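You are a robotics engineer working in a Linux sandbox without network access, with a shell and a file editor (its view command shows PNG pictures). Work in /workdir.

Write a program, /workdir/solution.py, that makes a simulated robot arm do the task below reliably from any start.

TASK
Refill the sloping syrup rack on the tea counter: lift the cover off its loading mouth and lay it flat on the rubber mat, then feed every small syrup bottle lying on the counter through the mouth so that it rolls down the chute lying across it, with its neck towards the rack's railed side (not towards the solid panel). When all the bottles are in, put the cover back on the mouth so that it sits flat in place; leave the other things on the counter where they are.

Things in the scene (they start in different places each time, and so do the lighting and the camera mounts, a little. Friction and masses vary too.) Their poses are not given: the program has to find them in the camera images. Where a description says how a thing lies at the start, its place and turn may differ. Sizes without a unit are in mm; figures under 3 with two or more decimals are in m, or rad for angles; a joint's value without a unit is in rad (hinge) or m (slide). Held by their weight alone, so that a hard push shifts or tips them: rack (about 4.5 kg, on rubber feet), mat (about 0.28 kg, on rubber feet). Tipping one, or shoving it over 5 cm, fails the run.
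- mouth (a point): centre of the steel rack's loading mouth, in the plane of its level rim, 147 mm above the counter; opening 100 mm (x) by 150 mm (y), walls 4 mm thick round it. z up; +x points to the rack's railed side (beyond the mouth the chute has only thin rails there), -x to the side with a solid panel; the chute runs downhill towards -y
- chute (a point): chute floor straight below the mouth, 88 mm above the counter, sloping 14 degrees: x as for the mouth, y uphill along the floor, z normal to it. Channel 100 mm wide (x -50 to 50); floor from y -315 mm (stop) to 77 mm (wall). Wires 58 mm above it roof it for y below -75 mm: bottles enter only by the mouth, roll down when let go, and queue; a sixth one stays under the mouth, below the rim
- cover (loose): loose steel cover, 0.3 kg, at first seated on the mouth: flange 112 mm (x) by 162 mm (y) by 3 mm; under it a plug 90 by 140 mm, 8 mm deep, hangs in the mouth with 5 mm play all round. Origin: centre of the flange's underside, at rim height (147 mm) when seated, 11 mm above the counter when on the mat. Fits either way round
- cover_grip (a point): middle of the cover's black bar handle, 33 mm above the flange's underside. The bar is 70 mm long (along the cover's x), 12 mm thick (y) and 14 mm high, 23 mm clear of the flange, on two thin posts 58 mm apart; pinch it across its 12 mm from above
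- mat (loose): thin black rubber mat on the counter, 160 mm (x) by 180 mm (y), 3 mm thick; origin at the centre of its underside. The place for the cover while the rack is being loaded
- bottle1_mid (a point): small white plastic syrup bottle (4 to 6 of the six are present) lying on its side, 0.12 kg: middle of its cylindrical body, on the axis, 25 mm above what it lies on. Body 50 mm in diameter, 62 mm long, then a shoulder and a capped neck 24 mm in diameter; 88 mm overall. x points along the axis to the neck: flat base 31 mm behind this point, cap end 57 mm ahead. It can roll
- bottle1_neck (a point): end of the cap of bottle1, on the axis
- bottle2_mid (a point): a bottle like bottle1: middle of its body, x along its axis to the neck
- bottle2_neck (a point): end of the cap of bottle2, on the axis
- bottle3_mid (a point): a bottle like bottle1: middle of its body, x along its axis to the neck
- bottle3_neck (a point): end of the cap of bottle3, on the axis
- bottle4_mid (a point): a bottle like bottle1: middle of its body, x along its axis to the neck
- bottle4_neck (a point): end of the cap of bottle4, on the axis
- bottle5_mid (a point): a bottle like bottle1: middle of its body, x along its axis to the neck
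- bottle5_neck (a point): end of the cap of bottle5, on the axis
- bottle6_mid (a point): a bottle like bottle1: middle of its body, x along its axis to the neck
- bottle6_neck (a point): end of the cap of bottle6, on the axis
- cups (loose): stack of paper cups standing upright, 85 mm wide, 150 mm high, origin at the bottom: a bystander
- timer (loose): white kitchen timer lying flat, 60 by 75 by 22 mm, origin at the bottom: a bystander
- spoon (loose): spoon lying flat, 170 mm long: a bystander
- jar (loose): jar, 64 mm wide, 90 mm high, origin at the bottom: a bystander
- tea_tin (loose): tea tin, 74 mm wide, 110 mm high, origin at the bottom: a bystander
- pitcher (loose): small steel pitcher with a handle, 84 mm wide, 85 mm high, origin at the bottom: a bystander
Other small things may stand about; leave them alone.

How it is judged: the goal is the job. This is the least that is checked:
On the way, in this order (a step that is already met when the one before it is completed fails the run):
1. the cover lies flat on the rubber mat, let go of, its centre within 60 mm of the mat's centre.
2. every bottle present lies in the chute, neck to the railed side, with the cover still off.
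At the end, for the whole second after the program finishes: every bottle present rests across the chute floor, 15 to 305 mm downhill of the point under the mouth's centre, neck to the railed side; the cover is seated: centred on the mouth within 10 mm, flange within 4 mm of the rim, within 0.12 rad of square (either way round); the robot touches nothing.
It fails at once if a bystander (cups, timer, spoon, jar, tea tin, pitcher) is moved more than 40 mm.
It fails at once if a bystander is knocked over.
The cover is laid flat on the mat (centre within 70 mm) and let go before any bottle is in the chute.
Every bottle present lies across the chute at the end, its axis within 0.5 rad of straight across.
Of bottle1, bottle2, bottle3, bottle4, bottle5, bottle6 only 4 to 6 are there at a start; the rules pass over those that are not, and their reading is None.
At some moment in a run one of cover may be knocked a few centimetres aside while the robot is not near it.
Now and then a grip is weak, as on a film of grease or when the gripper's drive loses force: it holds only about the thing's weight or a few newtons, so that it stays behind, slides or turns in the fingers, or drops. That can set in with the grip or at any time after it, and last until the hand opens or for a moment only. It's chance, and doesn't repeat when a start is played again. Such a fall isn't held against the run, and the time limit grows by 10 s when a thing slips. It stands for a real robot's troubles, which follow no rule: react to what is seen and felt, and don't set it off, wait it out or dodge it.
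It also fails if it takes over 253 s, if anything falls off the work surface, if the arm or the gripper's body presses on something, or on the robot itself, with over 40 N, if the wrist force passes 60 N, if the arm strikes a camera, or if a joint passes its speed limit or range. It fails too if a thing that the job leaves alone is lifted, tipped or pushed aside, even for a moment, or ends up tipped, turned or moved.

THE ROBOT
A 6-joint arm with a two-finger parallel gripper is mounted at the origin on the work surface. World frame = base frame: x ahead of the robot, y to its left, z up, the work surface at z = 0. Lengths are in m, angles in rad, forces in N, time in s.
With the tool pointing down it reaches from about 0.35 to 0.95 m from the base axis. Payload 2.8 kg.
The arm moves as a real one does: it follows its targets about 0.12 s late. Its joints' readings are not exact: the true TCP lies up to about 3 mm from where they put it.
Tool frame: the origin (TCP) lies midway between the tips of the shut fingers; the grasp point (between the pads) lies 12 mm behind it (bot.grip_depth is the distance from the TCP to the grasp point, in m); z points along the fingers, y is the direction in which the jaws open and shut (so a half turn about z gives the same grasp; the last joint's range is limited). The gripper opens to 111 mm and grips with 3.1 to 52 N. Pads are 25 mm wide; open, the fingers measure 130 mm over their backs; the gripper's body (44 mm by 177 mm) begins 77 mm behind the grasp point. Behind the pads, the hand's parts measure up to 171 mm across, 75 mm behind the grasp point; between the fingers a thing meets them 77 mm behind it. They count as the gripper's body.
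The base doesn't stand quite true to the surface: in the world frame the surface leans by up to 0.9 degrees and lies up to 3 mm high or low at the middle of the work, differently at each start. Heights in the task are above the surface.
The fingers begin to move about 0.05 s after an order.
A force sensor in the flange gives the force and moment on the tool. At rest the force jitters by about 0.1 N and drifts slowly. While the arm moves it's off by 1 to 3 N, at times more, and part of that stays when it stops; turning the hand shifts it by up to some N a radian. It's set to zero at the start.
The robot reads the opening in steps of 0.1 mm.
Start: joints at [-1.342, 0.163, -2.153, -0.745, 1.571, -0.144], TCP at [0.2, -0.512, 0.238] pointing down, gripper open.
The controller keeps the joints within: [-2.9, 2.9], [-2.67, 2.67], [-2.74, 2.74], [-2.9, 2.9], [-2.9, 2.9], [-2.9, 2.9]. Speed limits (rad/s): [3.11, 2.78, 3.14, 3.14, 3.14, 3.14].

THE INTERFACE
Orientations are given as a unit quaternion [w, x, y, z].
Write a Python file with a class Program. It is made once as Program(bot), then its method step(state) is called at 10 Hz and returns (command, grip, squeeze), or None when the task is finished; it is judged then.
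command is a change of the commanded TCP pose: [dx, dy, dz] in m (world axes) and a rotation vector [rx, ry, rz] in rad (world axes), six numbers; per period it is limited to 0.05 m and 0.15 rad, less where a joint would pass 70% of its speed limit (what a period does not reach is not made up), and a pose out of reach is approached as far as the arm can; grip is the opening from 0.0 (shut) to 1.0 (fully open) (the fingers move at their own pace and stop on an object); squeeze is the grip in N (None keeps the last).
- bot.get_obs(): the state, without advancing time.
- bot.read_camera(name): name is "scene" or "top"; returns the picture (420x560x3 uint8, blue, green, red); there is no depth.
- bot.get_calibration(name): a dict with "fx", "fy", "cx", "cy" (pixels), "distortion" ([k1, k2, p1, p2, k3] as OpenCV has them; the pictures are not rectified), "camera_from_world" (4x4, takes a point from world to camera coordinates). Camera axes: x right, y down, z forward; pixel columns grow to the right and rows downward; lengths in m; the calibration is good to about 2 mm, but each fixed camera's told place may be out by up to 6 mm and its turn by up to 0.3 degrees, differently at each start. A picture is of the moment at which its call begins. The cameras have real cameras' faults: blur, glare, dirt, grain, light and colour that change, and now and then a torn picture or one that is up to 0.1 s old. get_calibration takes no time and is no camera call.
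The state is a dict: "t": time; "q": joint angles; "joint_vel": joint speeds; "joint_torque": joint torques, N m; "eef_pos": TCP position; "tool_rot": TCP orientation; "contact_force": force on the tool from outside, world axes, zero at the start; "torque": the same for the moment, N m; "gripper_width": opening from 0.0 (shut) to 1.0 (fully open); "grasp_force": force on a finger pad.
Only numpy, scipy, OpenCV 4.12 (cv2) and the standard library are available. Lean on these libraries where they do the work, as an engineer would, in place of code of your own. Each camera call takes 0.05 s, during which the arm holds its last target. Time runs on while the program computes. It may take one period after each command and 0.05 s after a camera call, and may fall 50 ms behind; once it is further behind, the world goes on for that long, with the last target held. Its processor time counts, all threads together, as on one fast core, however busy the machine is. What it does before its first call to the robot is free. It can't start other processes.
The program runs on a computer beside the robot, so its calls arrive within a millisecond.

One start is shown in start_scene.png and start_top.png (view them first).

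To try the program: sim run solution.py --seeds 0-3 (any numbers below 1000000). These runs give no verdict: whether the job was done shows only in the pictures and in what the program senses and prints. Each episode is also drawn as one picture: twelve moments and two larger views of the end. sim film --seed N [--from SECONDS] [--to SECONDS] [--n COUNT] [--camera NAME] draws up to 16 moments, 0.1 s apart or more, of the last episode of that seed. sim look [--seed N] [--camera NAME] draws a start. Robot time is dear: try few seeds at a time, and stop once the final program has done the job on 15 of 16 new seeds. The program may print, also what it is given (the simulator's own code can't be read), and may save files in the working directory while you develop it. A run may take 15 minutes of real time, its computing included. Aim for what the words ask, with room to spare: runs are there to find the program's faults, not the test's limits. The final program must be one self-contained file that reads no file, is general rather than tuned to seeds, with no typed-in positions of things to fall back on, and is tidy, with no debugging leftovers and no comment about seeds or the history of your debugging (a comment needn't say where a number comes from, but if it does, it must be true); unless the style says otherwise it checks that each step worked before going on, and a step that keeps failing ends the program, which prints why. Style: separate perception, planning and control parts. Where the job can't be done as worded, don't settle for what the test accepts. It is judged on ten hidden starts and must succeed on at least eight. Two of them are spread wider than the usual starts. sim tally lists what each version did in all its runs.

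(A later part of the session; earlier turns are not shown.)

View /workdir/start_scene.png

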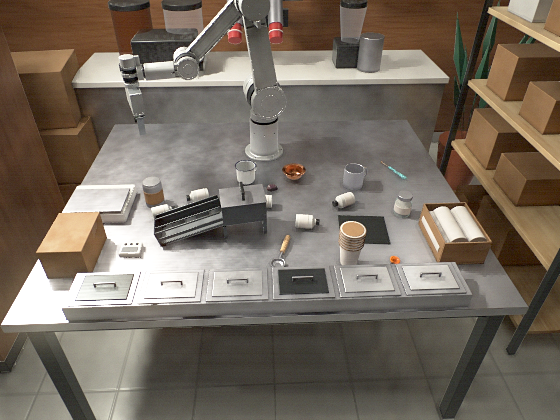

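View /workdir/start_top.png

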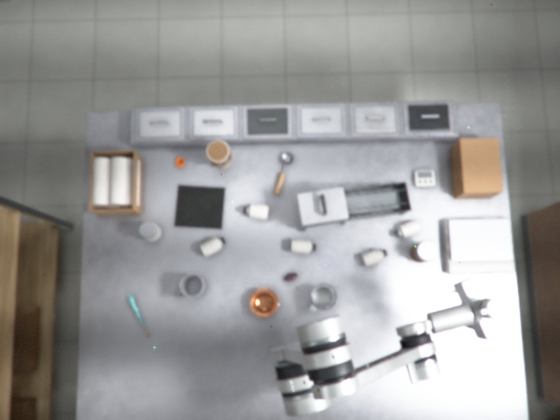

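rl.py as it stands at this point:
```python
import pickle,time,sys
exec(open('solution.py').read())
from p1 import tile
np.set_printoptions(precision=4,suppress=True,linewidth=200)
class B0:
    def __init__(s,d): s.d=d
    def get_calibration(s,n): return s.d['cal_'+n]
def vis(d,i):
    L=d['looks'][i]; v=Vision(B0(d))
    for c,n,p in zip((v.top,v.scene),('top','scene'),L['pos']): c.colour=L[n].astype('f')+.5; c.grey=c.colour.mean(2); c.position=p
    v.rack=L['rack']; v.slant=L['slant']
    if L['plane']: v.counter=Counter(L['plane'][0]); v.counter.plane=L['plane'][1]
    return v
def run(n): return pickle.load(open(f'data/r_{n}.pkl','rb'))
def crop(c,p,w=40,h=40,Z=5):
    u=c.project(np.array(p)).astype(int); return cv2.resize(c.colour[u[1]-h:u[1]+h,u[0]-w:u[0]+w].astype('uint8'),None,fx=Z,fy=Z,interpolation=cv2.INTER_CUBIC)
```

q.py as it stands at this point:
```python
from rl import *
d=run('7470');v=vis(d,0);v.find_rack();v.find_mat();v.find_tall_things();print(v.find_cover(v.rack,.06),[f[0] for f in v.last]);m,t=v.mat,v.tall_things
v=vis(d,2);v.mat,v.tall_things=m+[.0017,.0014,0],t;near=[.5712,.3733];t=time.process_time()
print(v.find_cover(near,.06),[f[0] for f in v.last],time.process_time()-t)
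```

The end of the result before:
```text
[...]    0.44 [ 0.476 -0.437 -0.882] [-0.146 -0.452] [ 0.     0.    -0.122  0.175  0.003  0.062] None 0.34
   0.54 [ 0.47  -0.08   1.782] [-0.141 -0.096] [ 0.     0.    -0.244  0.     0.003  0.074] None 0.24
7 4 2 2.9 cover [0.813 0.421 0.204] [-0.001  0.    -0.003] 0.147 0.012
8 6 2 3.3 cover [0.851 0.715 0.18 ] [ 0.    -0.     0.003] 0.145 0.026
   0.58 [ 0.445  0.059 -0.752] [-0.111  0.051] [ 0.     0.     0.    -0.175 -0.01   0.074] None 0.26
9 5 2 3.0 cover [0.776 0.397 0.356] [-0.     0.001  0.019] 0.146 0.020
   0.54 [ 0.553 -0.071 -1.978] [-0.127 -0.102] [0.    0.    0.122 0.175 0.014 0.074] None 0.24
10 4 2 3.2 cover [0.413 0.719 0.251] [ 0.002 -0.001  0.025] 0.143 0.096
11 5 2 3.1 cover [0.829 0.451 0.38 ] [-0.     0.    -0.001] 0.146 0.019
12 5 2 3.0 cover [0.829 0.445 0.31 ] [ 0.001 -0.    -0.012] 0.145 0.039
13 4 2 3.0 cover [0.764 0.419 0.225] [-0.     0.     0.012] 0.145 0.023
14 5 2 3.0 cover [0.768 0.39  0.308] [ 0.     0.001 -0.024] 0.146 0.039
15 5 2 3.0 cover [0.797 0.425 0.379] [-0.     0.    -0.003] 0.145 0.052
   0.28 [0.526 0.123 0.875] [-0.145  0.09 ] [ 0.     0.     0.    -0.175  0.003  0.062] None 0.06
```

```bash
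cd /workdir; time sim run dev.py --seeds 0-1
```

```text
seed 0: ran (250.59 s, 18.54 s of it while the program computed)
  peaks (forces smoothed over 0.04 s; joint_speed as a share of its limit): {'wrist_N': 33.07, 'joint_speed': 0.61}
  printed:
    id 7470
           set_rack (array([ 0.6363, -0.0042, -0.0534]),)
      0.0 s  found the rack, the mat and 4 bottles
           find_cover Cover(pose=array([ 0.637 , -0.0036, -0.0303]), z=np.float64(0.14690395507863008), tilt=np.float64(0.034723223789604164), bar=array([ 0.6367, -0.0047,  0.1799]))
           feel t=8.9 [ 1.6094 -0.1022 19.4746] [-4.5 -0.5 16.2] lever [-0. 40.]
           feel t=16.3 [ 0.2881 -0.0743 21.1302] [-11.3  -6.   28.8] lever [-4.  1.]
     31.7 s  the mouth is 2 mm from where it was seen
           set_rack (array([ 0.6377, -0.0028, -0.0414]),)
           find_cover Cover(pose=array([ 0.5736,  0.3738, -0.3053]), z=np.float64(0.021495758646039836), tilt=np.float64(0.02807824115377186), bar=array([0.5726, 0.3736, 0.0545]))
     34.2 s  the cover lies on the mat
     34.2 s  Move(cost=np.float64(0.0), bottle=array([0.5227, 0.1993, 4.9528]), grip=Grip(end_to_end=False, flipped=False, roll=np.float64(0.0), pitch=np.float64(0.0), along=0.003, opening=0.074), place=None)
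           feel t=48.5 [ 1.4276 -0.7517  6.973 ] [-6.5 -5.5 23.3] lever [-4.  4.]
     52.1 s  3 left
     52.1 s  Move(cost=np.float64(0.0), bottle=array([ 0.5038, -0.4006, -0.5973]), grip=Grip(end_to_end=False, flipped=False, roll=np.float64(0.0), pitch=np.float64(0.0), along=0.003, opening=0.074), place=None)
           feel t=65.5 [ 2.1891 -1.4693  5.4155] [-8.3 -3.8 29.5] lever [-7.  0.]
     69.1 s  2 left
     69.1 s  Move(cost=np.float64(0.11999999999999997), bottle=array([ 0.3076,  0.3086, -0.3246]), grip=Grip(end_to_end=False, flipped=False, roll=np.float64(0.0), pitch=np.float64(0.0), along=0.003, opening=0.062), place=None)
           feel t=83.4 [ 1.8527 -0.9715 10.0541] [-8.4 -3.5 26.5] lever [-1. -0.]
     86.9 s  1 left
     86.9 s  Move(cost=np.float64(2.3516601379944566), bottle=array([ 0.5432, -0.0468,  1.7734]), grip=Grip(end_to_end=True, flipped=False, roll=np.float64(-0.17453292519943295), pitch=0, along=0.013000000000000001, opening=0.106), place=array([ 0.4632, -0.0468,  1.7734]))
     86.9 s  moving a bottle to where the hand has room
           feel t=98.5 [ 1.26   -0.434   3.4653] [-6.5 -0.2 28.1] lever [36. 19.]
    102.2 s  1 left
    102.2 s  Move(cost=np.float64(0.0), bottle=array([ 0.4641, -0.0473,  1.7528]), grip=Grip(end_to_end=False, flipped=False, roll=np.float64(0.0), pitch=np.float64(0.0), along=0.003, opening=0.074), place=None)
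           feel t=117.4 [ 1.7173 -0.9947  6.9972] [-9.7 -4.3 27.3] lever [-10.   4.]
    120.9 s  0 left
           find_cover Cover(pose=array([ 0.5932,  0.3086, -0.3236]), z=np.float64(0.01977871396051086), tilt=np.float64(0.035757695449287856), bar=array([0.5921, 0.3083, 0.0528]))
           feel t=129.1 [ 0.9328 -0.0215 14.4861] [-9.8 -3.7 18.9] lever [-3. 24.]
           feel t=136.4 [ 0.6961 -0.361   3.9253] [-2.7 -0.8 10.3] lever [19. 28.]
           find_cover Cover(pose=array([ 0.6311, -0.0093, -0.0221]), z=np.float64(0.14820318783533698), tilt=np.float64(0.04609425309317364), bar=array([ 0.6302, -0.0105,  0.1812]))
           feel t=145.2 [ 1.0315 -0.2668 18.0198] [-4.3 -0.7 12.4] lever [ 9. 45.]
           feel t=154.4 [ 0.3906 -0.0832 17.3136] [-14.5  -6.4  31.8] lever [-2. -3.]
           find_cover Cover(pose=array([ 0.5768,  0.3747, -0.307 ]), z=np.float64(0.021679410798873616), tilt=np.float64(0.028241547497293094), bar=array([0.5759, 0.3745, 0.0547]))
           feel t=165.7 [ 1.2198  0.2993 12.9751] [-10.7  -6.5  20.3] lever [ 8. 37.]
           feel t=173.3 [ 0.953  -0.7199  4.2903] [-2.6 -1.3 11.9] lever [22. 41.]
           find_cover Cover(pose=array([ 0.6319, -0.0104, -0.0341]), z=np.float64(0.14808182195220435), tilt=np.float64(0.04966829094086813), bar=array([ 0.6308, -0.0116,  0.181 ]))
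           feel t=182.2 [ 1.8506 -0.5145 18.0537] [-6.6  4.9 18.8] lever [ 7. 36.]
           feel t=190.6 [ 0.1651  0.0666 17.0849] [-13.   -7.2  30.3] lever [-1.  5.]
           find_cover Cover(pose=array([ 0.5766,  0.375 , -0.3063]), z=np.float64(0.021477313799657786), tilt=np.float64(0.03215717721404538), bar=array([0.5756, 0.3749, 0.0545]))
           feel t=201.8 [ 1.1896  0.2324 13.2113] [-10.1  -5.9  20.3] lever [ 4. 32.]
           feel t=209.5 [ 1.4305 -0.7534  3.4377] [-3.1  0.8 10.2] lever [18.  8.]
           find_cover Cover(pose=array([ 0.6309, -0.0102, -0.0306]), z=np.float64(0.14824560643240467), tilt=np.float64(0.053765279557571724), bar=array([ 0.6299, -0.0117,  0.1812]))
           feel t=218.5 [ 1.5424 -0.6044 17.9051] [-4.7  2.8 15.9] lever [-2. 27.]
           feel t=226.9 [ 0.1208  0.1608 17.1024] [-11.8  -5.9  30.1] lever [-6. -2.]
           find_cover Cover(pose=array([ 0.5767,  0.3751, -0.3078]), z=np.float64(0.02124022727094971), tilt=np.float64(0.03575583305996845), bar=array([0.5755, 0.375 , 0.0542]))
           feel t=238.1 [ 1.1554  0.247  13.4495] [-10.4  -5.   19.7] lever [ 6. 25.]
           feel t=245.7 [ 0.9844 -0.7141  4.3351] [-1.9 -1.9 13.1] lever [ 6. 47.]
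    248.7 s  giving up: the cover cannot be seated
seed 1: ran (150.62 s, 11.07 s of it while the program computed)
  peaks (forces smoothed over 0.04 s; joint_speed as a share of its limit): {'wrist_N': 32.02, 'joint_speed': 0.51}
  printed:
    id 9618
           set_rack (array([0.5253, 0.1258, 0.2767]),)
      0.0 s  found the rack, the mat and 4 bottles
           find_cover Cover(pose=array([0.5252, 0.1263, 0.2719]), z=np.float64(0.14620094457928395), tilt=np.float64(0.027544815871069543), bar=array([0.5247, 0.1256, 0.1792]))
           feel t=9.4 [ 1.6866 -0.0536 17.1767] [-3.4 -0.3 17.4] lever [-8. 29.]
           feel t=16.4 [-0.7606 -0.6207 17.1897] [-4.7 -2.3 15.5] lever [-3. -8.]
     31.7 s  the mouth is 3 mm from where it was seen
           set_rack (array([0.5264, 0.1235, 0.2841]),)
           find_cover Cover(pose=array([ 0.5661,  0.378 , -0.0925]), z=np.float64(0.011920179527637296), tilt=np.float64(0.032323808325841245), bar=array([0.565 , 0.3779, 0.0449]))
     34.3 s  the cover lies on the mat
     34.3 s  Move(cost=np.float64(0.0), bottle=array([ 0.5232, -0.2974, -1.062 ]), grip=Grip(end_to_end=False, flipped=False, roll=np.float64(0.0), pitch=np.float64(0.0), along=0.003, opening=0.074), place=None)
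           feel t=47.9 [ 1.7401 -0.1232  4.5228] [-2.5 -6.1 27.7] lever [-12.  -3.]
     51.6 s  3 left
     51.6 s  Move(cost=np.float64(0.0), bottle=array([ 0.4829, -0.4373, -1.2076]), grip=Grip(end_to_end=False, flipped=False, roll=np.float64(0.0), pitch=np.float64(0.0), along=0.003, opening=0.074), place=None)
           feel t=65.1 [ 2.8765 -0.1833  5.4836] [-3.6 -6.4 33.2] lever [-4. -3.]
     68.8 s  2 left
     68.8 s  Move(cost=np.float64(0.0), bottle=array([0.3624, 0.2493, 1.6961]), grip=Grip(end_to_end=False, flipped=False, roll=np.float64(0.0), pitch=np.float64(0.0), along=0.003, opening=0.074), place=None)
           feel t=82.7 [ 1.984  -0.5412  4.0108] [-3.5 -7.2 29.1] lever [-5.  1.]
     86.4 s  1 left
     86.4 s  Move(cost=np.float64(0.10857423333403612), bottle=array([ 0.4291,  0.0327, -0.0731]), grip=Grip(end_to_end=False, flipped=False, roll=np.float64(0.12217304763960307), pitch=np.float64(0.0), along=0.003, opening=0.074), place=None)
           feel t=98.7 [ 3.4465 -1.3161  5.4238] [ 0.3 -7.6 32.8] lever [-5. -0.]
    102.4 s  0 left
           find_cover Cover(pose=array([ 0.5329,  0.3337, -0.0798]), z=np.float64(0.010388899840892526), tilt=np.float64(0.04161498660174375), bar=array([0.5325, 0.3324, 0.0434]))
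           feel t=110.1 [ 1.1458 -0.0398 18.0551] [-8.2 -4.9 21.3] lever [-13.  -0.]
           feel t=116.6 [ 0.6835 -0.2885  9.8214] [-1.1 -0.8  4.4] lever [55. 90.]
    116.6 s  the cover's plug landed on the rim, 4 mm high
           feel t=117.8 [ 2.12   -0.444   9.5713] [-3.2 -1.9 23.1] lever [ 3. 22.]
    117.8 s  the cover's plug landed on the rim, 4 mm high
           feel t=119.1 [3.3128 0.2969 9.532 ] [-5.7  6.1 17.6] lever [1. 3.]
    119.1 s  the cover's plug landed on the rim, 4 mm high
           feel t=120.4 [1.9911 0.7162 9.7214] [-1.1  1.7  6.9] lever [ 21. -58.]
    120.4 s  the cover's plug landed on the rim, 4 mm high
           feel t=121.7 [ 3.4911 -3.0456  9.7732] [-7.9  2.9  6.5] lever [-36. -33.]
    121.7 s  the cover's plug landed on the rim, 4 mm high
           feel t=126.6 [ 0.0779 -0.3318 22.1954] [-6.1 -5.6 24.4] lever [-7. -3.]
           find_cover Cover(pose=array([ 0.5684,  0.3755, -0.0883]), z=np.float64(0.011175457727708936), tilt=np.float64(0.020939480675674506), bar=array([0.5678, 0.3751, 0.0442]))
           feel t=137.5 [ 1.3619  0.2533 16.793 ] [-7.3 -2.9 19.9] lever [ -2. -26.]
           feel t=144.6 [ 0.8256 -0.2402  3.9466] [ 1.  -0.9  6.9] lever [-32.  68.]
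           find_cover Cover(pose=array([0.5277, 0.1241, 0.2783]), z=np.float64(0.14572414003985154), tilt=np.float64(0.035452259837316584), bar=array([0.5272, 0.1231, 0.1787]))
    147.7 s  done: 4 bottles are in the rack and the cover is seated
seed 0 drawn, picture: /workdir/pics/film_22_0.png
seed 1 drawn, picture: /workdir/pics/film_22_1.png
2 run

real	11m21.234s
user	0m0.053s
sys	0m0.005s
```

View /workdir/pics/film_22_1.png

```bash
cd /workdir; cat > q.py <<'E'
from rl import *
ims=[]
for n,idx in(('7470',(3,5,7,8)),('9618',(3,4,6,8))):
  d=run(n);print([round(l['t']) for l in d['looks']])
  for i in idx:
    v=vis(d,i); p=v.placed_rack(); c=p.origin+p.rotation@[0,-.11,.08]
    ims+=[crop(v.top,c,75,28,6),crop(v.scene,c,75,28,6)]
cv2.imwrite('data/g.png',tile(ims[:2]+ims[4:8]+ims[10:],2))
d=run('9618')
for st,p,g,_ in d['log']:
    if 109<st['t']<113 or 115.5<st['t']<118.2 or 46.5<st['t']<50: print('%.2f'%st['t'],(st['eef_pos']*1000).round(1),((st['eef_pos']-p[:3])*1000).round(1),st['contact_force'].round(1),st['torque'].round(2),round(st['gripper_width']*111,1),round(st['grasp_force'],1))
E
python3 q.py
```

View /workdir/data/g.png

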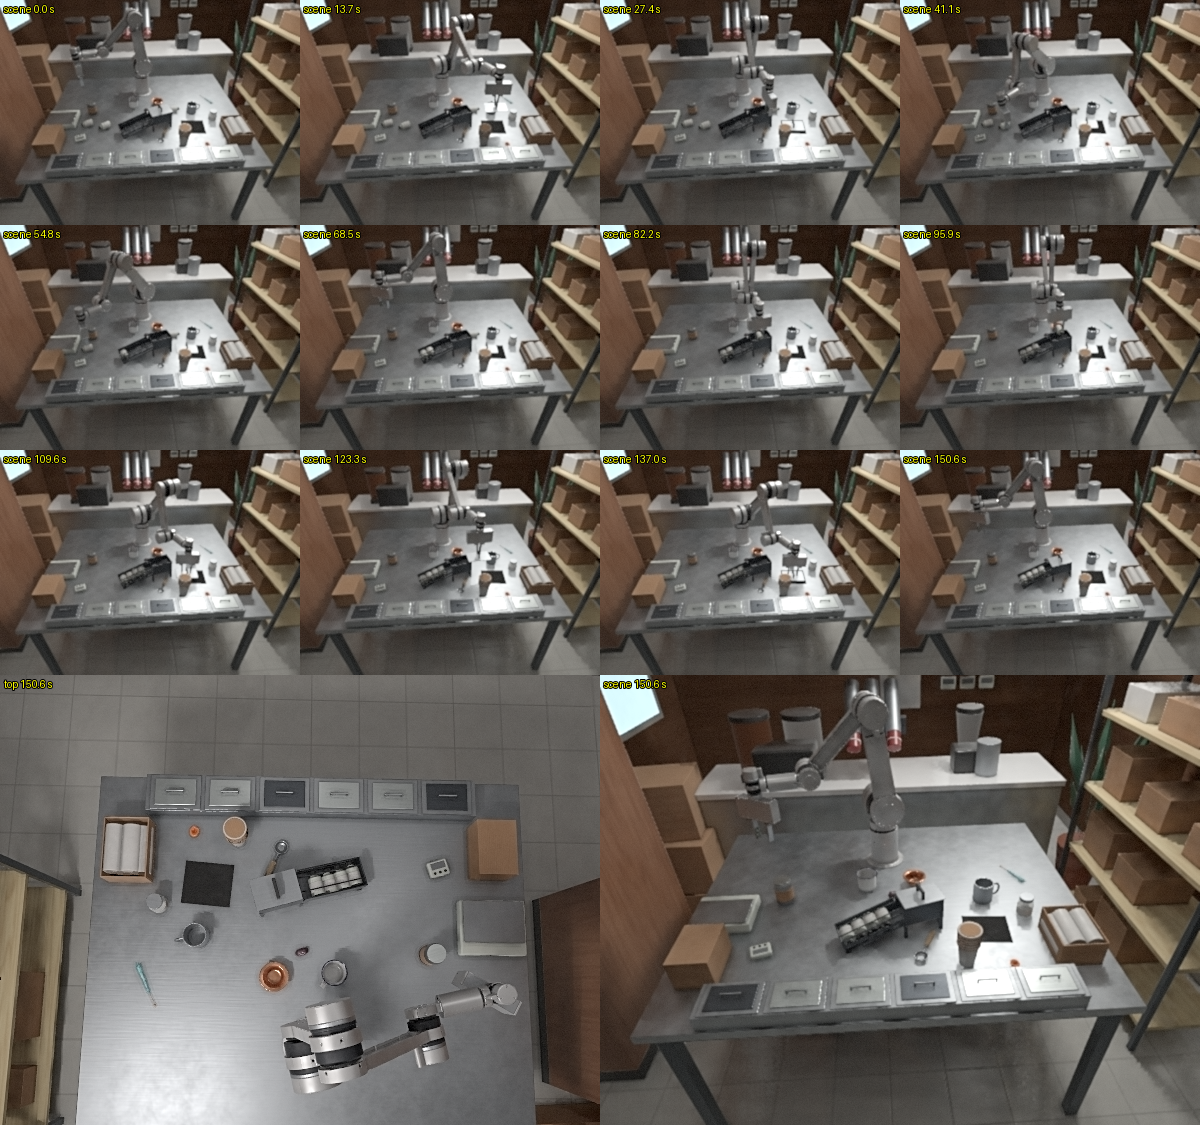

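```text
[0, 0, 34, 52, 69, 87, 102, 121, 139, 159, 176, 195, 213, 231, 249]
[0, 0, 34, 52, 69, 86, 102, 131, 148]
46.53 [516.8 120.6 137.6] [ 0.  -0.1  3.6] [ 1.7  7.7 -0.9] [ 0.04 -0.    0.13] 49.3 25.0
46.63 [516.8 120.6 134.8] [ 0.  -0.1  3.6] [ 1.2  7.2 -1.3] [ 0.04 -0.    0.12] 49.3 25.0
46.73 [516.8 120.6 132. ] [ 0.  -0.1  3.6] [ 1.9  7.7 -0.8] [ 0.04 -0.01  0.14] 49.3 25.0
46.83 [516.8 120.6 129.2] [ 0.  -0.1  3.6] [ 2.   7.7 -1.2] [ 0.04 -0.01  0.13] 49.3 25.0
46.93 [516.8 120.6 126.4] [ 0.  -0.1  3.6] [ 1.5  8.3 -0.5] [ 0.04 -0.    0.13] 49.3 25.0
47.03 [516.8 120.6 123.6] [ 0.  -0.1  3.6] [ 1.3  7.9 -0.5] [ 0.04 -0.02  0.13] 49.3 25.0
47.13 [516.8 120.6 120.8] [ 0.  -0.1  3.6] [ 1.4  8.  -0.7] [ 0.04 -0.01  0.14] 49.3 25.0
47.23 [516.8 120.6 118. ] [ 0.  -0.1  3.6] [ 1.6  7.5 -1.2] [0.05 0.   0.13] 49.3 25.0
47.33 [516.8 120.6 115.2] [ 0.  -0.1  3.6] [ 1.1  7.7 -0.8] [0.04 0.   0.13] 49.3 25.0
47.43 [516.8 120.6 112.4] [ 0.  -0.1  3.6] [ 1.5  7.1 -0.1] [ 0.03 -0.02  0.12] 49.3 25.0
47.53 [516.8 120.6 109.6] [ 0.  -0.1  3.6] [ 1.8  7.5 -0.2] [ 0.04 -0.01  0.12] 49.3 25.0
47.63 [516.8 120.6 106.8] [ 0.  -0.1  3.6] [ 1.9  7.4 -1. ] [0.04 0.   0.12] 49.3 25.0
47.73 [516.8 120.6 104. ] [ 0.  -0.1  3.6] [ 2.   8.6 -0.4] [ 0.05 -0.02  0.14] 49.3 25.0
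47.83 [516.9 120.6 101.3] [ 0.1 -0.1  3.7] [1.2 7.6 6. ] [-0.08  0.2   0.15] 49.3 25.0
47.93 [518.5 120.5 100.8] [ 1.7 -0.1 -1.5] [-1.   1.6 26.1] [-1.28  0.82  0.18] 49.3 25.0
48.03 [518.  120.6 100.6] [ 1.2 -0.  -1.7] [3.4 7.5 2.5] [-0.01 -0.13  0.13] 52.0 0.0
48.13 [516.9 120.6 100. ] [ 0.1 -0.1 -2.3] [2.1 7.5 0.2] [ 0.02 -0.03  0.13] 60.2 0.1
48.23 [516.6 120.5 100.6] [-0.2 -0.1 -1.7] [2.4 7.6 0.4] [-0.   -0.02  0.13] 61.8 0.1
48.33 [516.7 120.5 101.7] [-0.1 -0.1 -0.6] [2.  7.7 0.5] [-0.   -0.02  0.13] 61.9 0.1
48.43 [516.4 120.5 102.4] [-0.4 -0.1 -3.2] [ 2.3  7.8 -0.2] [ 0.01 -0.06  0.13] 61.9 0.1
48.53 [515.3 120.4 104.3] [-1.5 -0.2 -8. ] [ 2.5  7.4 -0.4] [ 0.01 -0.04  0.13] 61.9 0.1
48.63 [513.7 120.3 109.7] [ -3.1  -0.3 -12.6] [ 0.5  7.7 -0.8] [ 0.01 -0.02  0.13] 61.9 0.1
48.73 [513.  120.3 119.2] [ -3.8  -0.4 -13.1] [ 0.9  7.3 -0.7] [0.05 0.   0.14] 61.9 0.0
48.83 [513.8 120.3 130.5] [ -3.   -0.3 -11.8] [1.8 7.6 0. ] [ 0.05 -0.02  0.12] 61.9 0.0
48.93 [513.9 120.3 140.8] [ -2.9  -0.3 -11.5] [ 1.7  7.7 -0.1] [ 0.04 -0.02  0.12] 61.9 0.0
49.03 [514.  120.3 150.6] [-2.8 -0.3 -8.3] [1.8 7.5 0.5] [ 0.04 -0.01  0.13] 61.9 0.0
49.13 [515.  120.4 158.8] [-1.8 -0.2 -3.5] [1.8 6.9 0.6] [ 0.04 -0.01  0.12] 61.9 0.0
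49.23 [516.  120.5 163. ] [-0.8 -0.2  0.7] [1.9 8.7 0.3] [ 0.04 -0.02  0.14] 61.9 0.0
49.33 [515.6 120.4 163. ] [ 0.1  2.4 -6.4] [ 2.1  7.9 -0.6] [ 0.07 -0.01  0.13] 61.9 0.0
49.43 [513.7 117.3 166.1] [  4.2  11.  -11.2] [ 1.5  8.4 -1.7] [0.09 0.01 0.14] 61.9 0.0
49.53 [512.9 106.9 177.9] [13.9 21.1 -8. ] [3.7 8.9 0.4] [ 0.1  -0.08  0.14] 61.9 0.0
49.63 [503.8  87.4 187.7] [18.8 31.3 -7.5] [ 1.4  8.6 -0.6] [ 0.11 -0.03  0.14] 61.9 0.0
49.73 [491.   58.9 197.1] [20.7 39.5 -1. ] [ 2.2  7.3 -0.1] [ 0.1  -0.    0.12] 61.9 0.0
49.83 [477.5  23.3 203.6] [19.5 41.6  2.6] [ 2.   7.4 -0.1] [0.05 0.01 0.11] 61.9 0.0
49.93 [464.8 -14.6 206.8] [17.4 41.9  2.9] [ 2.9  7.1 -0.2] [0.04 0.01 0.11] 61.9 0.0
109.09 [531.8 331.7  27. ] [-0.7 -0.8  1.8] [2.5 6.5 0.9] [ 0.03 -0.02  0.12] 60.1 0.0
109.19 [531.5 331.6  25.4] [-0.9 -0.9  1.7] [2.6 6.1 0.3] [ 0.03 -0.02  0.11] 60.1 0.0
109.29 [531.3 331.5  23.7] [-1.2 -1.   1.5] [2.5 5.2 0.6] [ 0.03 -0.03  0.1 ] 60.1 0.0
109.39 [531.  331.3  22. ] [-1.4 -1.1  1.3] [2.1 5.6 0.7] [ 0.03 -0.02  0.1 ] 60.1 0.0
109.49 [530.8 331.2  20.3] [-1.7 -1.2  1.1] [2.4 6.5 0.1] [ 0.03 -0.02  0.11] 60.1 0.0
109.59 [530.6 331.1  18.7] [-1.8 -1.3  1. ] [ 2.8  6.  -0.3] [ 0.03 -0.01  0.11] 60.1 0.0
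109.69 [531.6 331.6  17.9] [-0.9 -0.8  1.6] [2.4 5.1 0.3] [ 0.03 -0.02  0.09] 60.1 0.0
109.79 [532.  331.8  16.6] [-0.4 -0.6  1.9] [2.1 5.3 0.4] [ 0.03 -0.01  0.09] 60.1 0.0
109.89 [532.2 331.9  15.3] [-0.2 -0.5  2. ] [2.5 5.3 0.3] [ 0.03 -0.02  0.1 ] 60.1 0.0
109.99 [532.9 332.2  14.5] [ 0.5 -0.3  2.8] [-4.1  2.4 16. ] [-0.64  1.48  0.08] 60.1 7.7
110.09 [533.6 332.4  14.4] [ 1.1 -0.  -1.1] [-5.9  1.6 21.5] [-0.95  1.9   0.07] 60.1 10.5
110.19 [533.6 332.4  14.5] [ 1.2 -0.  -3.7] [-4.3  2.4 16. ] [-0.76  1.48  0.09] 60.1 8.0
110.29 [533.4 332.3  15.5] [ 0.9 -0.2 -7.7] [ 2.2  5.6 -0. ] [ 0.04 -0.01  0.1 ] 60.1 0.0
110.39 [533.4 332.3  19.8] [ 1.  -0.1 -8.4] [ 2.3  4.9 -0.5] [0.03 0.   0.1 ] 60.1 0.0
110.49 [535.1 333.1  27.9] [ 2.7  0.7 -2.6] [ 1.6  5.8 -0.2] [ 0.04 -0.01  0.11] 60.1 0.0
110.59 [536.1 333.5  33.4] [3.6 1.1 3. ] [3.1 6.5 0.4] [ 0.04 -0.01  0.12] 60.1 0.0
110.69 [534.8 332.9  33.3] [2.3 0.5 2.9] [3.2 6.  0.3] [ 0.02 -0.01  0.12] 60.1 0.0
110.79 [533.9 332.5  32.6] [1.4 0.1 2.2] [2.7 6.  0.3] [ 0.03 -0.01  0.12] 57.3 0.0
110.89 [533.5 332.3  32.4] [ 1.1 -0.1  1.9] [2.8 6.5 0.5] [ 0.03 -0.02  0.11] 46.7 0.0
110.99 [533.3 332.2  32.2] [ 0.8 -0.2  1.8] [3.1 6.3 1.3] [ 0.03 -0.03  0.12] 34.6 0.0
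111.09 [533.1 332.2  32.1] [ 0.7 -0.3  1.7] [3.4 6.1 1.1] [ 0.03 -0.04  0.12] 22.3 0.0
111.19 [533.1 332.1  32.1] [ 0.7 -0.3  1.7] [2.8 5.3 2.6] [-0.06  0.12  0.16] 12.1 3.1
111.29 [533.1 332.1  32.1] [ 0.7 -0.3  1.7] [2.8 5.4 2.3] [-0.1   0.06  0.18] 12.1 3.1
111.39 [533.1 332.1  32.1] [ 0.7 -0.3  1.7] [2.8 5.3 2.2] [-0.09  0.07  0.16] 12.1 3.1
111.49 [533.1 332.1  32.1] [ 0.7 -0.3  1.7] [2.7 5.3 2.2] [-0.09  0.08  0.17] 12.1 3.1
111.59 [533.1 332.2  32.1] [ 0.7 -0.2  1.7] [3.  6.3 1.8] [ 0.1  -0.    0.07] 11.8 25.0
111.69 [533.1 332.2  32.1] [ 0.7 -0.2  1.7] [3.  6.2 1.8] [0.1  0.   0.07] 11.8 25.0
111.79 [533.1 332.2  32.1] [ 0.7 -0.2  1.7] [3.  6.1 1.9] [ 0.11 -0.    0.07] 11.8 25.0
111.89 [533.1 332.2  32.1] [ 0.6 -0.3 -0.4] [4.4 7.1 4.6] [ 0.26 -0.28  0.07] 11.8 25.0
111.99 [533.  332.1  32. ] [ 0.5 -0.3 -4.5] [ 8.4  9.4 12.9] [ 0.72 -1.15  0.08] 11.8 25.0
112.09 [531.3 331.3  32.2] [ -1.1  -1.1 -10.2] [4.2 6.  0.4] [ 0.31 -0.62  0.1 ] 11.8 25.0
112.19 [529.2 330.3  35.7] [ -3.2  -2.1 -11.4] [ 3.4  6.1 -4.9] [0.01 0.07 0.12] 11.8 25.0
112.29 [530.9 331.1  43.8] [-1.6 -1.3 -6. ] [ 2.5  6.3 -1.7] [ 0.04 -0.01  0.04] 11.8 25.0
112.39 [532.1 331.7  49.5] [-0.3 -0.7 -0.9] [ 2.3  5.3 -3.5] [0.01 0.05 0.1 ] 11.8 25.0
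112.49 [532.1 331.7  51.3] [-0.3 -0.7 -5.4] [ 2.3  6.6 -3.9] [0.03 0.01 0.11] 11.8 25.0
112.59 [531.2 331.3  54.5] [ -1.3  -1.2 -14.6] [ 3.2  5.8 -3.6] [0.03 0.   0.11] 11.8 25.0
112.69 [531.1 331.2  65.8] [ -1.4  -1.2 -22.1] [ 3.4  6.2 -3.7] [ 0.04 -0.02  0.11] 11.8 25.0
112.79 [530.5 330.9  83.8] [ -2.   -1.5 -29.1] [ 3.1  6.5 -4.7] [ 0.06 -0.04  0.09] 11.8 25.0
112.89 [528.1 329.8 105.8] [ -4.4  -2.6 -32.1] [ 2.2  6.1 -4.8] [0.02 0.08 0.1 ] 11.8 25.0
112.99 [528.  329.8 131.7] [ -4.4  -2.6 -31.3] [ 1.3  7.  -2.7] [0.04 0.   0.11] 11.8 25.0
115.59 [526.9 123.1 188.3] [ 0.5 -0.3  4.3] [ 1.2  7.9 -2.3] [0.04 0.   0.14] 11.8 25.0
115.69 [526.9 123.1 186.6] [ 0.5 -0.3  4.1] [ 1.4  7.7 -3. ] [0.03 0.01 0.13] 11.8 25.0
115.79 [526.6 123.1 184. ] [ 0.2 -0.3  3. ] [ 2.1  7.8 -3. ] [0.04 0.   0.13] 11.8 25.0
115.89 [526.5 123.1 181.8] [ 0.1 -0.4  2.4] [ 2.1  7.9 -3.1] [ 0.04 -0.    0.12] 11.8 25.0
115.99 [526.5 123.1 180.2] [ 0.1 -0.4  2.3] [ 1.6  7.6 -2.4] [ 0.04 -0.01  0.13] 11.8 25.0
116.09 [526.5 123.1 178.8] [ 0.1 -0.3  2.3] [ 1.5  8.  -2.2] [ 0.04 -0.    0.14] 11.8 25.0
116.19 [526.5 123.1 177.3] [ 0.1 -0.4  2.3] [ 1.7  8.3 -2.6] [ 0.04 -0.01  0.14] 11.8 25.0
116.29 [526.5 123.1 175.8] [ 0.1 -0.4  2.3] [ 1.8  7.8 -2.7] [ 0.04 -0.01  0.13] 11.8 25.0
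116.39 [526.7 123.1 174.4] [ 0.3 -0.3  2.4] [ 1.2  8.2 -0.7] [ 0.18 -0.    0.15] 11.8 25.0
116.49 [527.2 123.2 173.4] [ 0.8 -0.3  2.9] [0.8 7.2 1.6] [ 0.3  -0.03  0.15] 11.8 25.1
116.59 [527.1 123.2 172.3] [ 0.7 -0.3 -2.1] [1.6 7.3 1.7] [ 0.32 -0.19  0.09] 12.0 25.2
116.69 [526.8 123.1 172.3] [ 0.4 -0.3 -6.1] [3.  8.  2.2] [ 0.4  -0.37  0.08] 12.0 25.2
116.79 [524.4 122.7 173.2] [-0.   2.5 -4.1] [ 2.   9.2 -1.8] [ 0.3  -0.02  0.14] 11.8 25.0
116.89 [525.3 120.6 177.1] [ 1.   0.6 -0.2] [ 2.3  8.  -2.9] [0.04 0.   0.14] 11.8 24.9
116.99 [525.9 119.6 178.7] [ 1.6 -0.4  1.4] [ 2.4  8.4 -3.7] [0.02 0.02 0.15] 11.8 24.9
117.09 [525.1 119.5 178.1] [ 0.8 -0.6  0.8] [ 2.2  8.9 -3.5] [0.05 0.03 0.15] 11.8 24.9
117.19 [524.7 119.5 177.7] [ 0.4 -0.6  1.9] [ 2.   8.9 -3.7] [0.04 0.   0.15] 11.8 24.9
117.29 [524.  119.4 177.2] [-0.3 -0.6  2.9] [ 1.7  9.1 -3.1] [0.04 0.01 0.16] 11.8 24.9
117.39 [523.5 119.4 176.7] [-0.8 -0.7  3.9] [ 2.   9.  -3.2] [0.05 0.03 0.15] 11.8 24.9
117.49 [524.4 119.4 176. ] [ 0.  -0.6  4.7] [ 1.8  9.3 -3. ] [ 0.04 -0.01  0.16] 11.8 24.9
117.59 [524.3 119.4 173.2] [-0.  -0.6  3.4] [ 1.7  8.8 -1.6] [ 0.17 -0.02  0.14] 11.8 25.0
117.69 [525.5 119.5 172.1] [ 1.2 -0.5  3.8] [-0.1  7.5 11.1] [0.25 0.35 0.14] 12.0 25.2
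117.79 [526.4 119.6 172.1] [ 2.1 -0.4 -1.1] [-1.   7.  19.6] [0.17 0.6  0.13] 12.0 25.2
117.89 [525.9 119.6 172.1] [ 1.6 -0.5 -5. ] [ 4.9  7.9 11.2] [ 0.31 -0.51  0.12] 12.0 25.2
117.99 [523.3 119.3 172.5] [-0.5  3.2 -4.5] [ 1.2  9.1 -0.1] [ 0.4  -0.14  0.1 ] 11.8 25.1
118.09 [522.9 117.1 174.3] [-0.9  1.  -2.7] [ 0.6  7.8 -3.3] [0.03 0.01 0.14] 11.8 24.9
118.19 [523.  115.9 175.4] [-0.8 -0.2 -1.7] [ 1.2  9.3 -3.3] [0.35 0.1  0.2 ] 11.8 25.0
```

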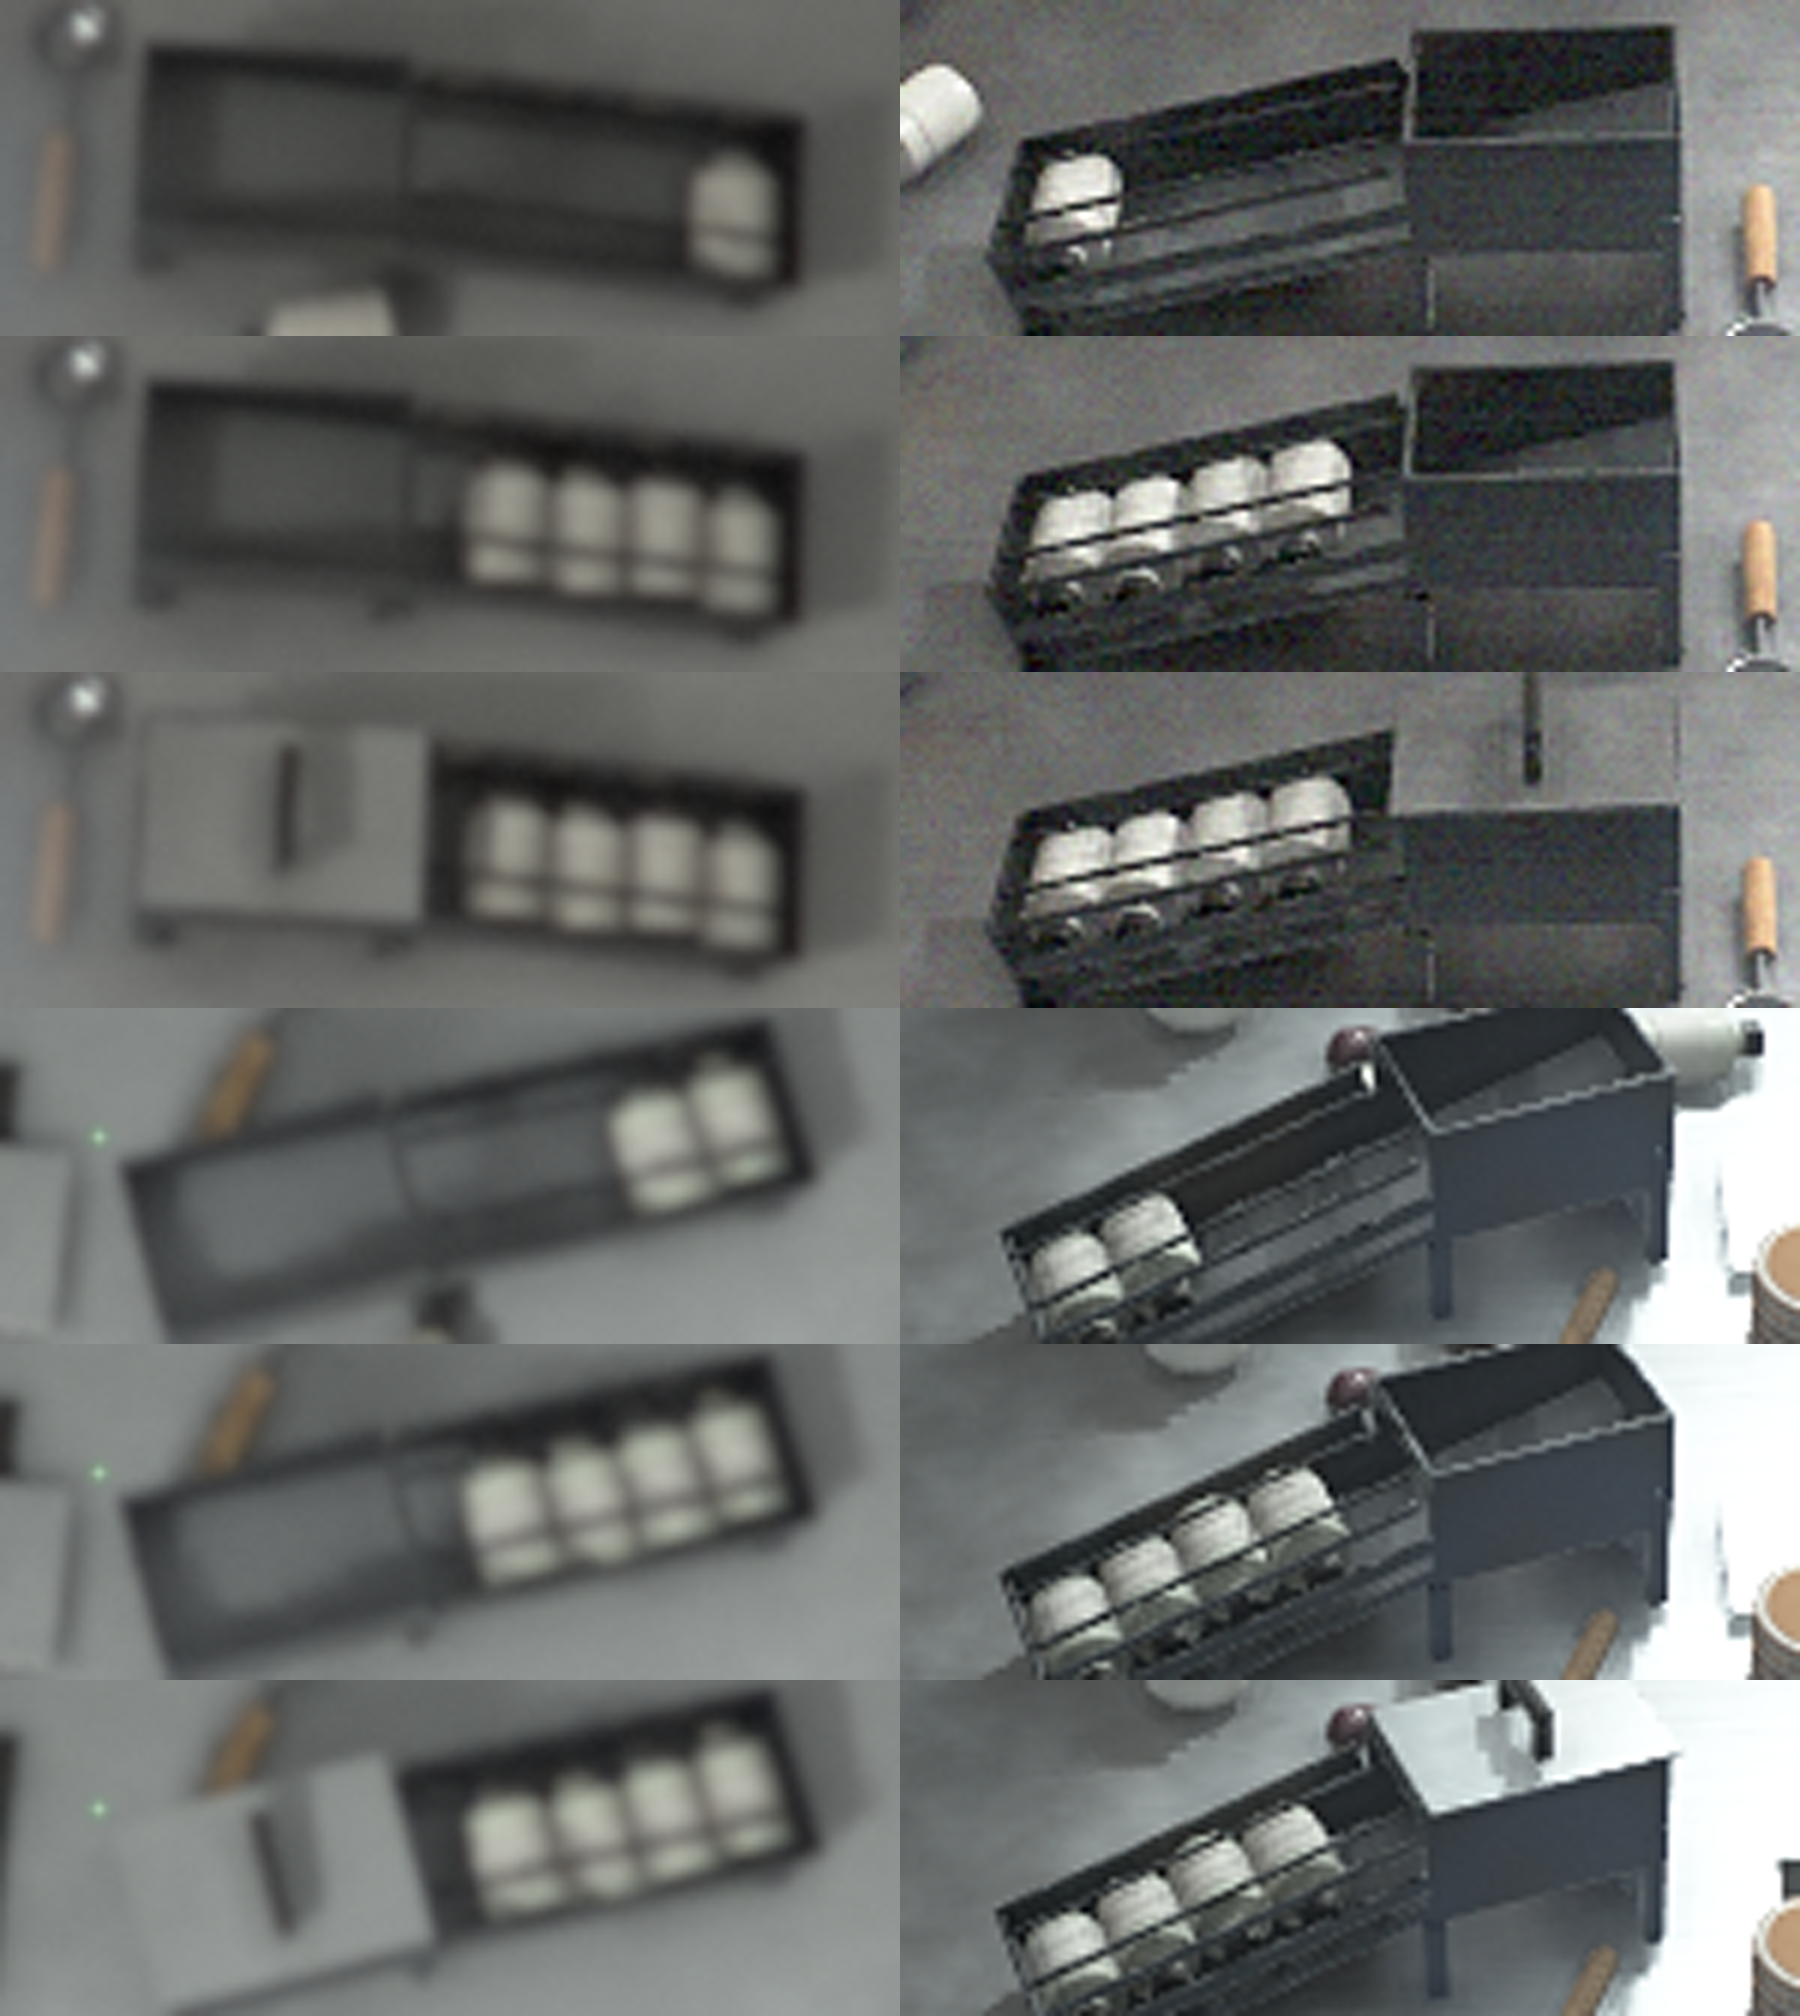

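```bash
cd /workdir; cat > q.py <<'E'
from rl import *
for n in('7470','9618'):
  d=run(n); r=d['racks'][-1][0]; print(r); v0=vis(d,0)
  for i in range(min(10,len(d['looks']))):
    v=vis(d,i); v.top.position,v.scene.position=d['looks'][-1]['pos']
    sh=[cv2.phaseCorrelate(detail(a.grey,1,4)[y0:y1,60:500].astype('f8'),detail(b.grey,1,4)[y0:y1,60:500].astype('f8'))[0] for a,b,y0,y1 in((v0.top,v.top,80,160),(v0.scene,v.scene,265,340))]
    print(round(d['looks'][i]['t']),(fit_level(v.top,OPEN_RACK,r,d['racks'][-1][1],v.slant).pose-r)*1e3,(fit_level(v.scene,OPEN_RACK,r,d['racks'][-1][1],v.slant).pose-r)*1e3,np.round(sh,2).ravel())
E
python3 q.py
```

```text
[ 0.6377 -0.0028 -0.0414]
0 [-0.6634 -1.4197 -8.2015] [ 1.0446 -0.349  22.4343] [-0.  -0.   0.   0.5]
0 [-0.8415 -1.4947 -9.2274] [ 1.4042 -0.9462 29.8744] [-0.03  0.01  0.    0.51]
34 [-2.8239 -2.5588 -6.3627] [ 1.5062 -1.0058 22.0764] [-0.    0.02  0.02  0.51]
52 [-2.717  -4.6812 -8.0399] [ 0.4428 -0.9343  7.8813] [-0.02  0.    0.01  0.5 ]
69 [-2.6513 -4.9775 -7.134 ] [ 0.6157 -0.9648  7.2499] [0.   0.03 0.01 0.5 ]
87 [-2.7366 -4.8779 -6.2885] [ 2.9564 -1.0939 33.6132] [-0.02  0.01  0.01  0.49]
102 [-2.6703 -5.0041 -6.0821] [ 2.9706 -1.0374 36.5071] [-0.    0.02  0.01  0.51]
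121 [-2.6095 -4.7829 -4.63  ] [ 3.0381 -0.8253 35.3973] [-0.   -0.    0.01  0.51]
139 [-4.6728 -7.8319  0.6566] [-0.7678 -2.6166 55.4012] [ 0.01  0.01 -0.    0.5 ]
159 [-2.3875 -5.1704 -6.5908] [ 3.0775 -1.6619 36.8137] [ 0.02 -0.01 -0.    0.5 ]
[0.5264 0.1235 0.2841]
0 [ 0.7164 -1.0165 -6.1388] [ 0.8873  0.07   10.2347] [-0.  -0.  -0.   0.5]
0 [ 0.4086 -0.9174 -7.36  ] [ 0.7783  0.068  15.4731] [0.02 0.02 0.01 0.5 ]
34 [-1.2353 -1.638   0.0649] [ 4.3355 -1.5435 24.9752] [-0.  -0.   0.   0.5]
52 [-0.9539 -3.0785 -2.7097] [ 4.9324 -1.877  20.8334] [ 0.01 -0.    0.    0.5 ]
69 [-0.8563 -3.2419  2.6997] [ 4.8993 -2.1126 27.9146] [0.01 0.   0.   0.5 ]
86 [-0.6013 -3.4134  4.0825] [ 4.6262 -2.3398 32.1138] [0.   0.01 0.   0.5 ]
102 [-0.8247 -2.9807  5.877 ] [ 4.8844 -2.5462 32.7724] [-0.   0.   0.   0.5]
131 [ 0.2736 -5.4413  4.0807] [ 6.0131 -5.0372 32.3183] [0.01 0.02 0.   0.5 ]
148 [ 1.0254 -2.095  -1.2926] [ 2.596  -3.4377 34.2354] [0.   0.01 0.   0.5 ]
```

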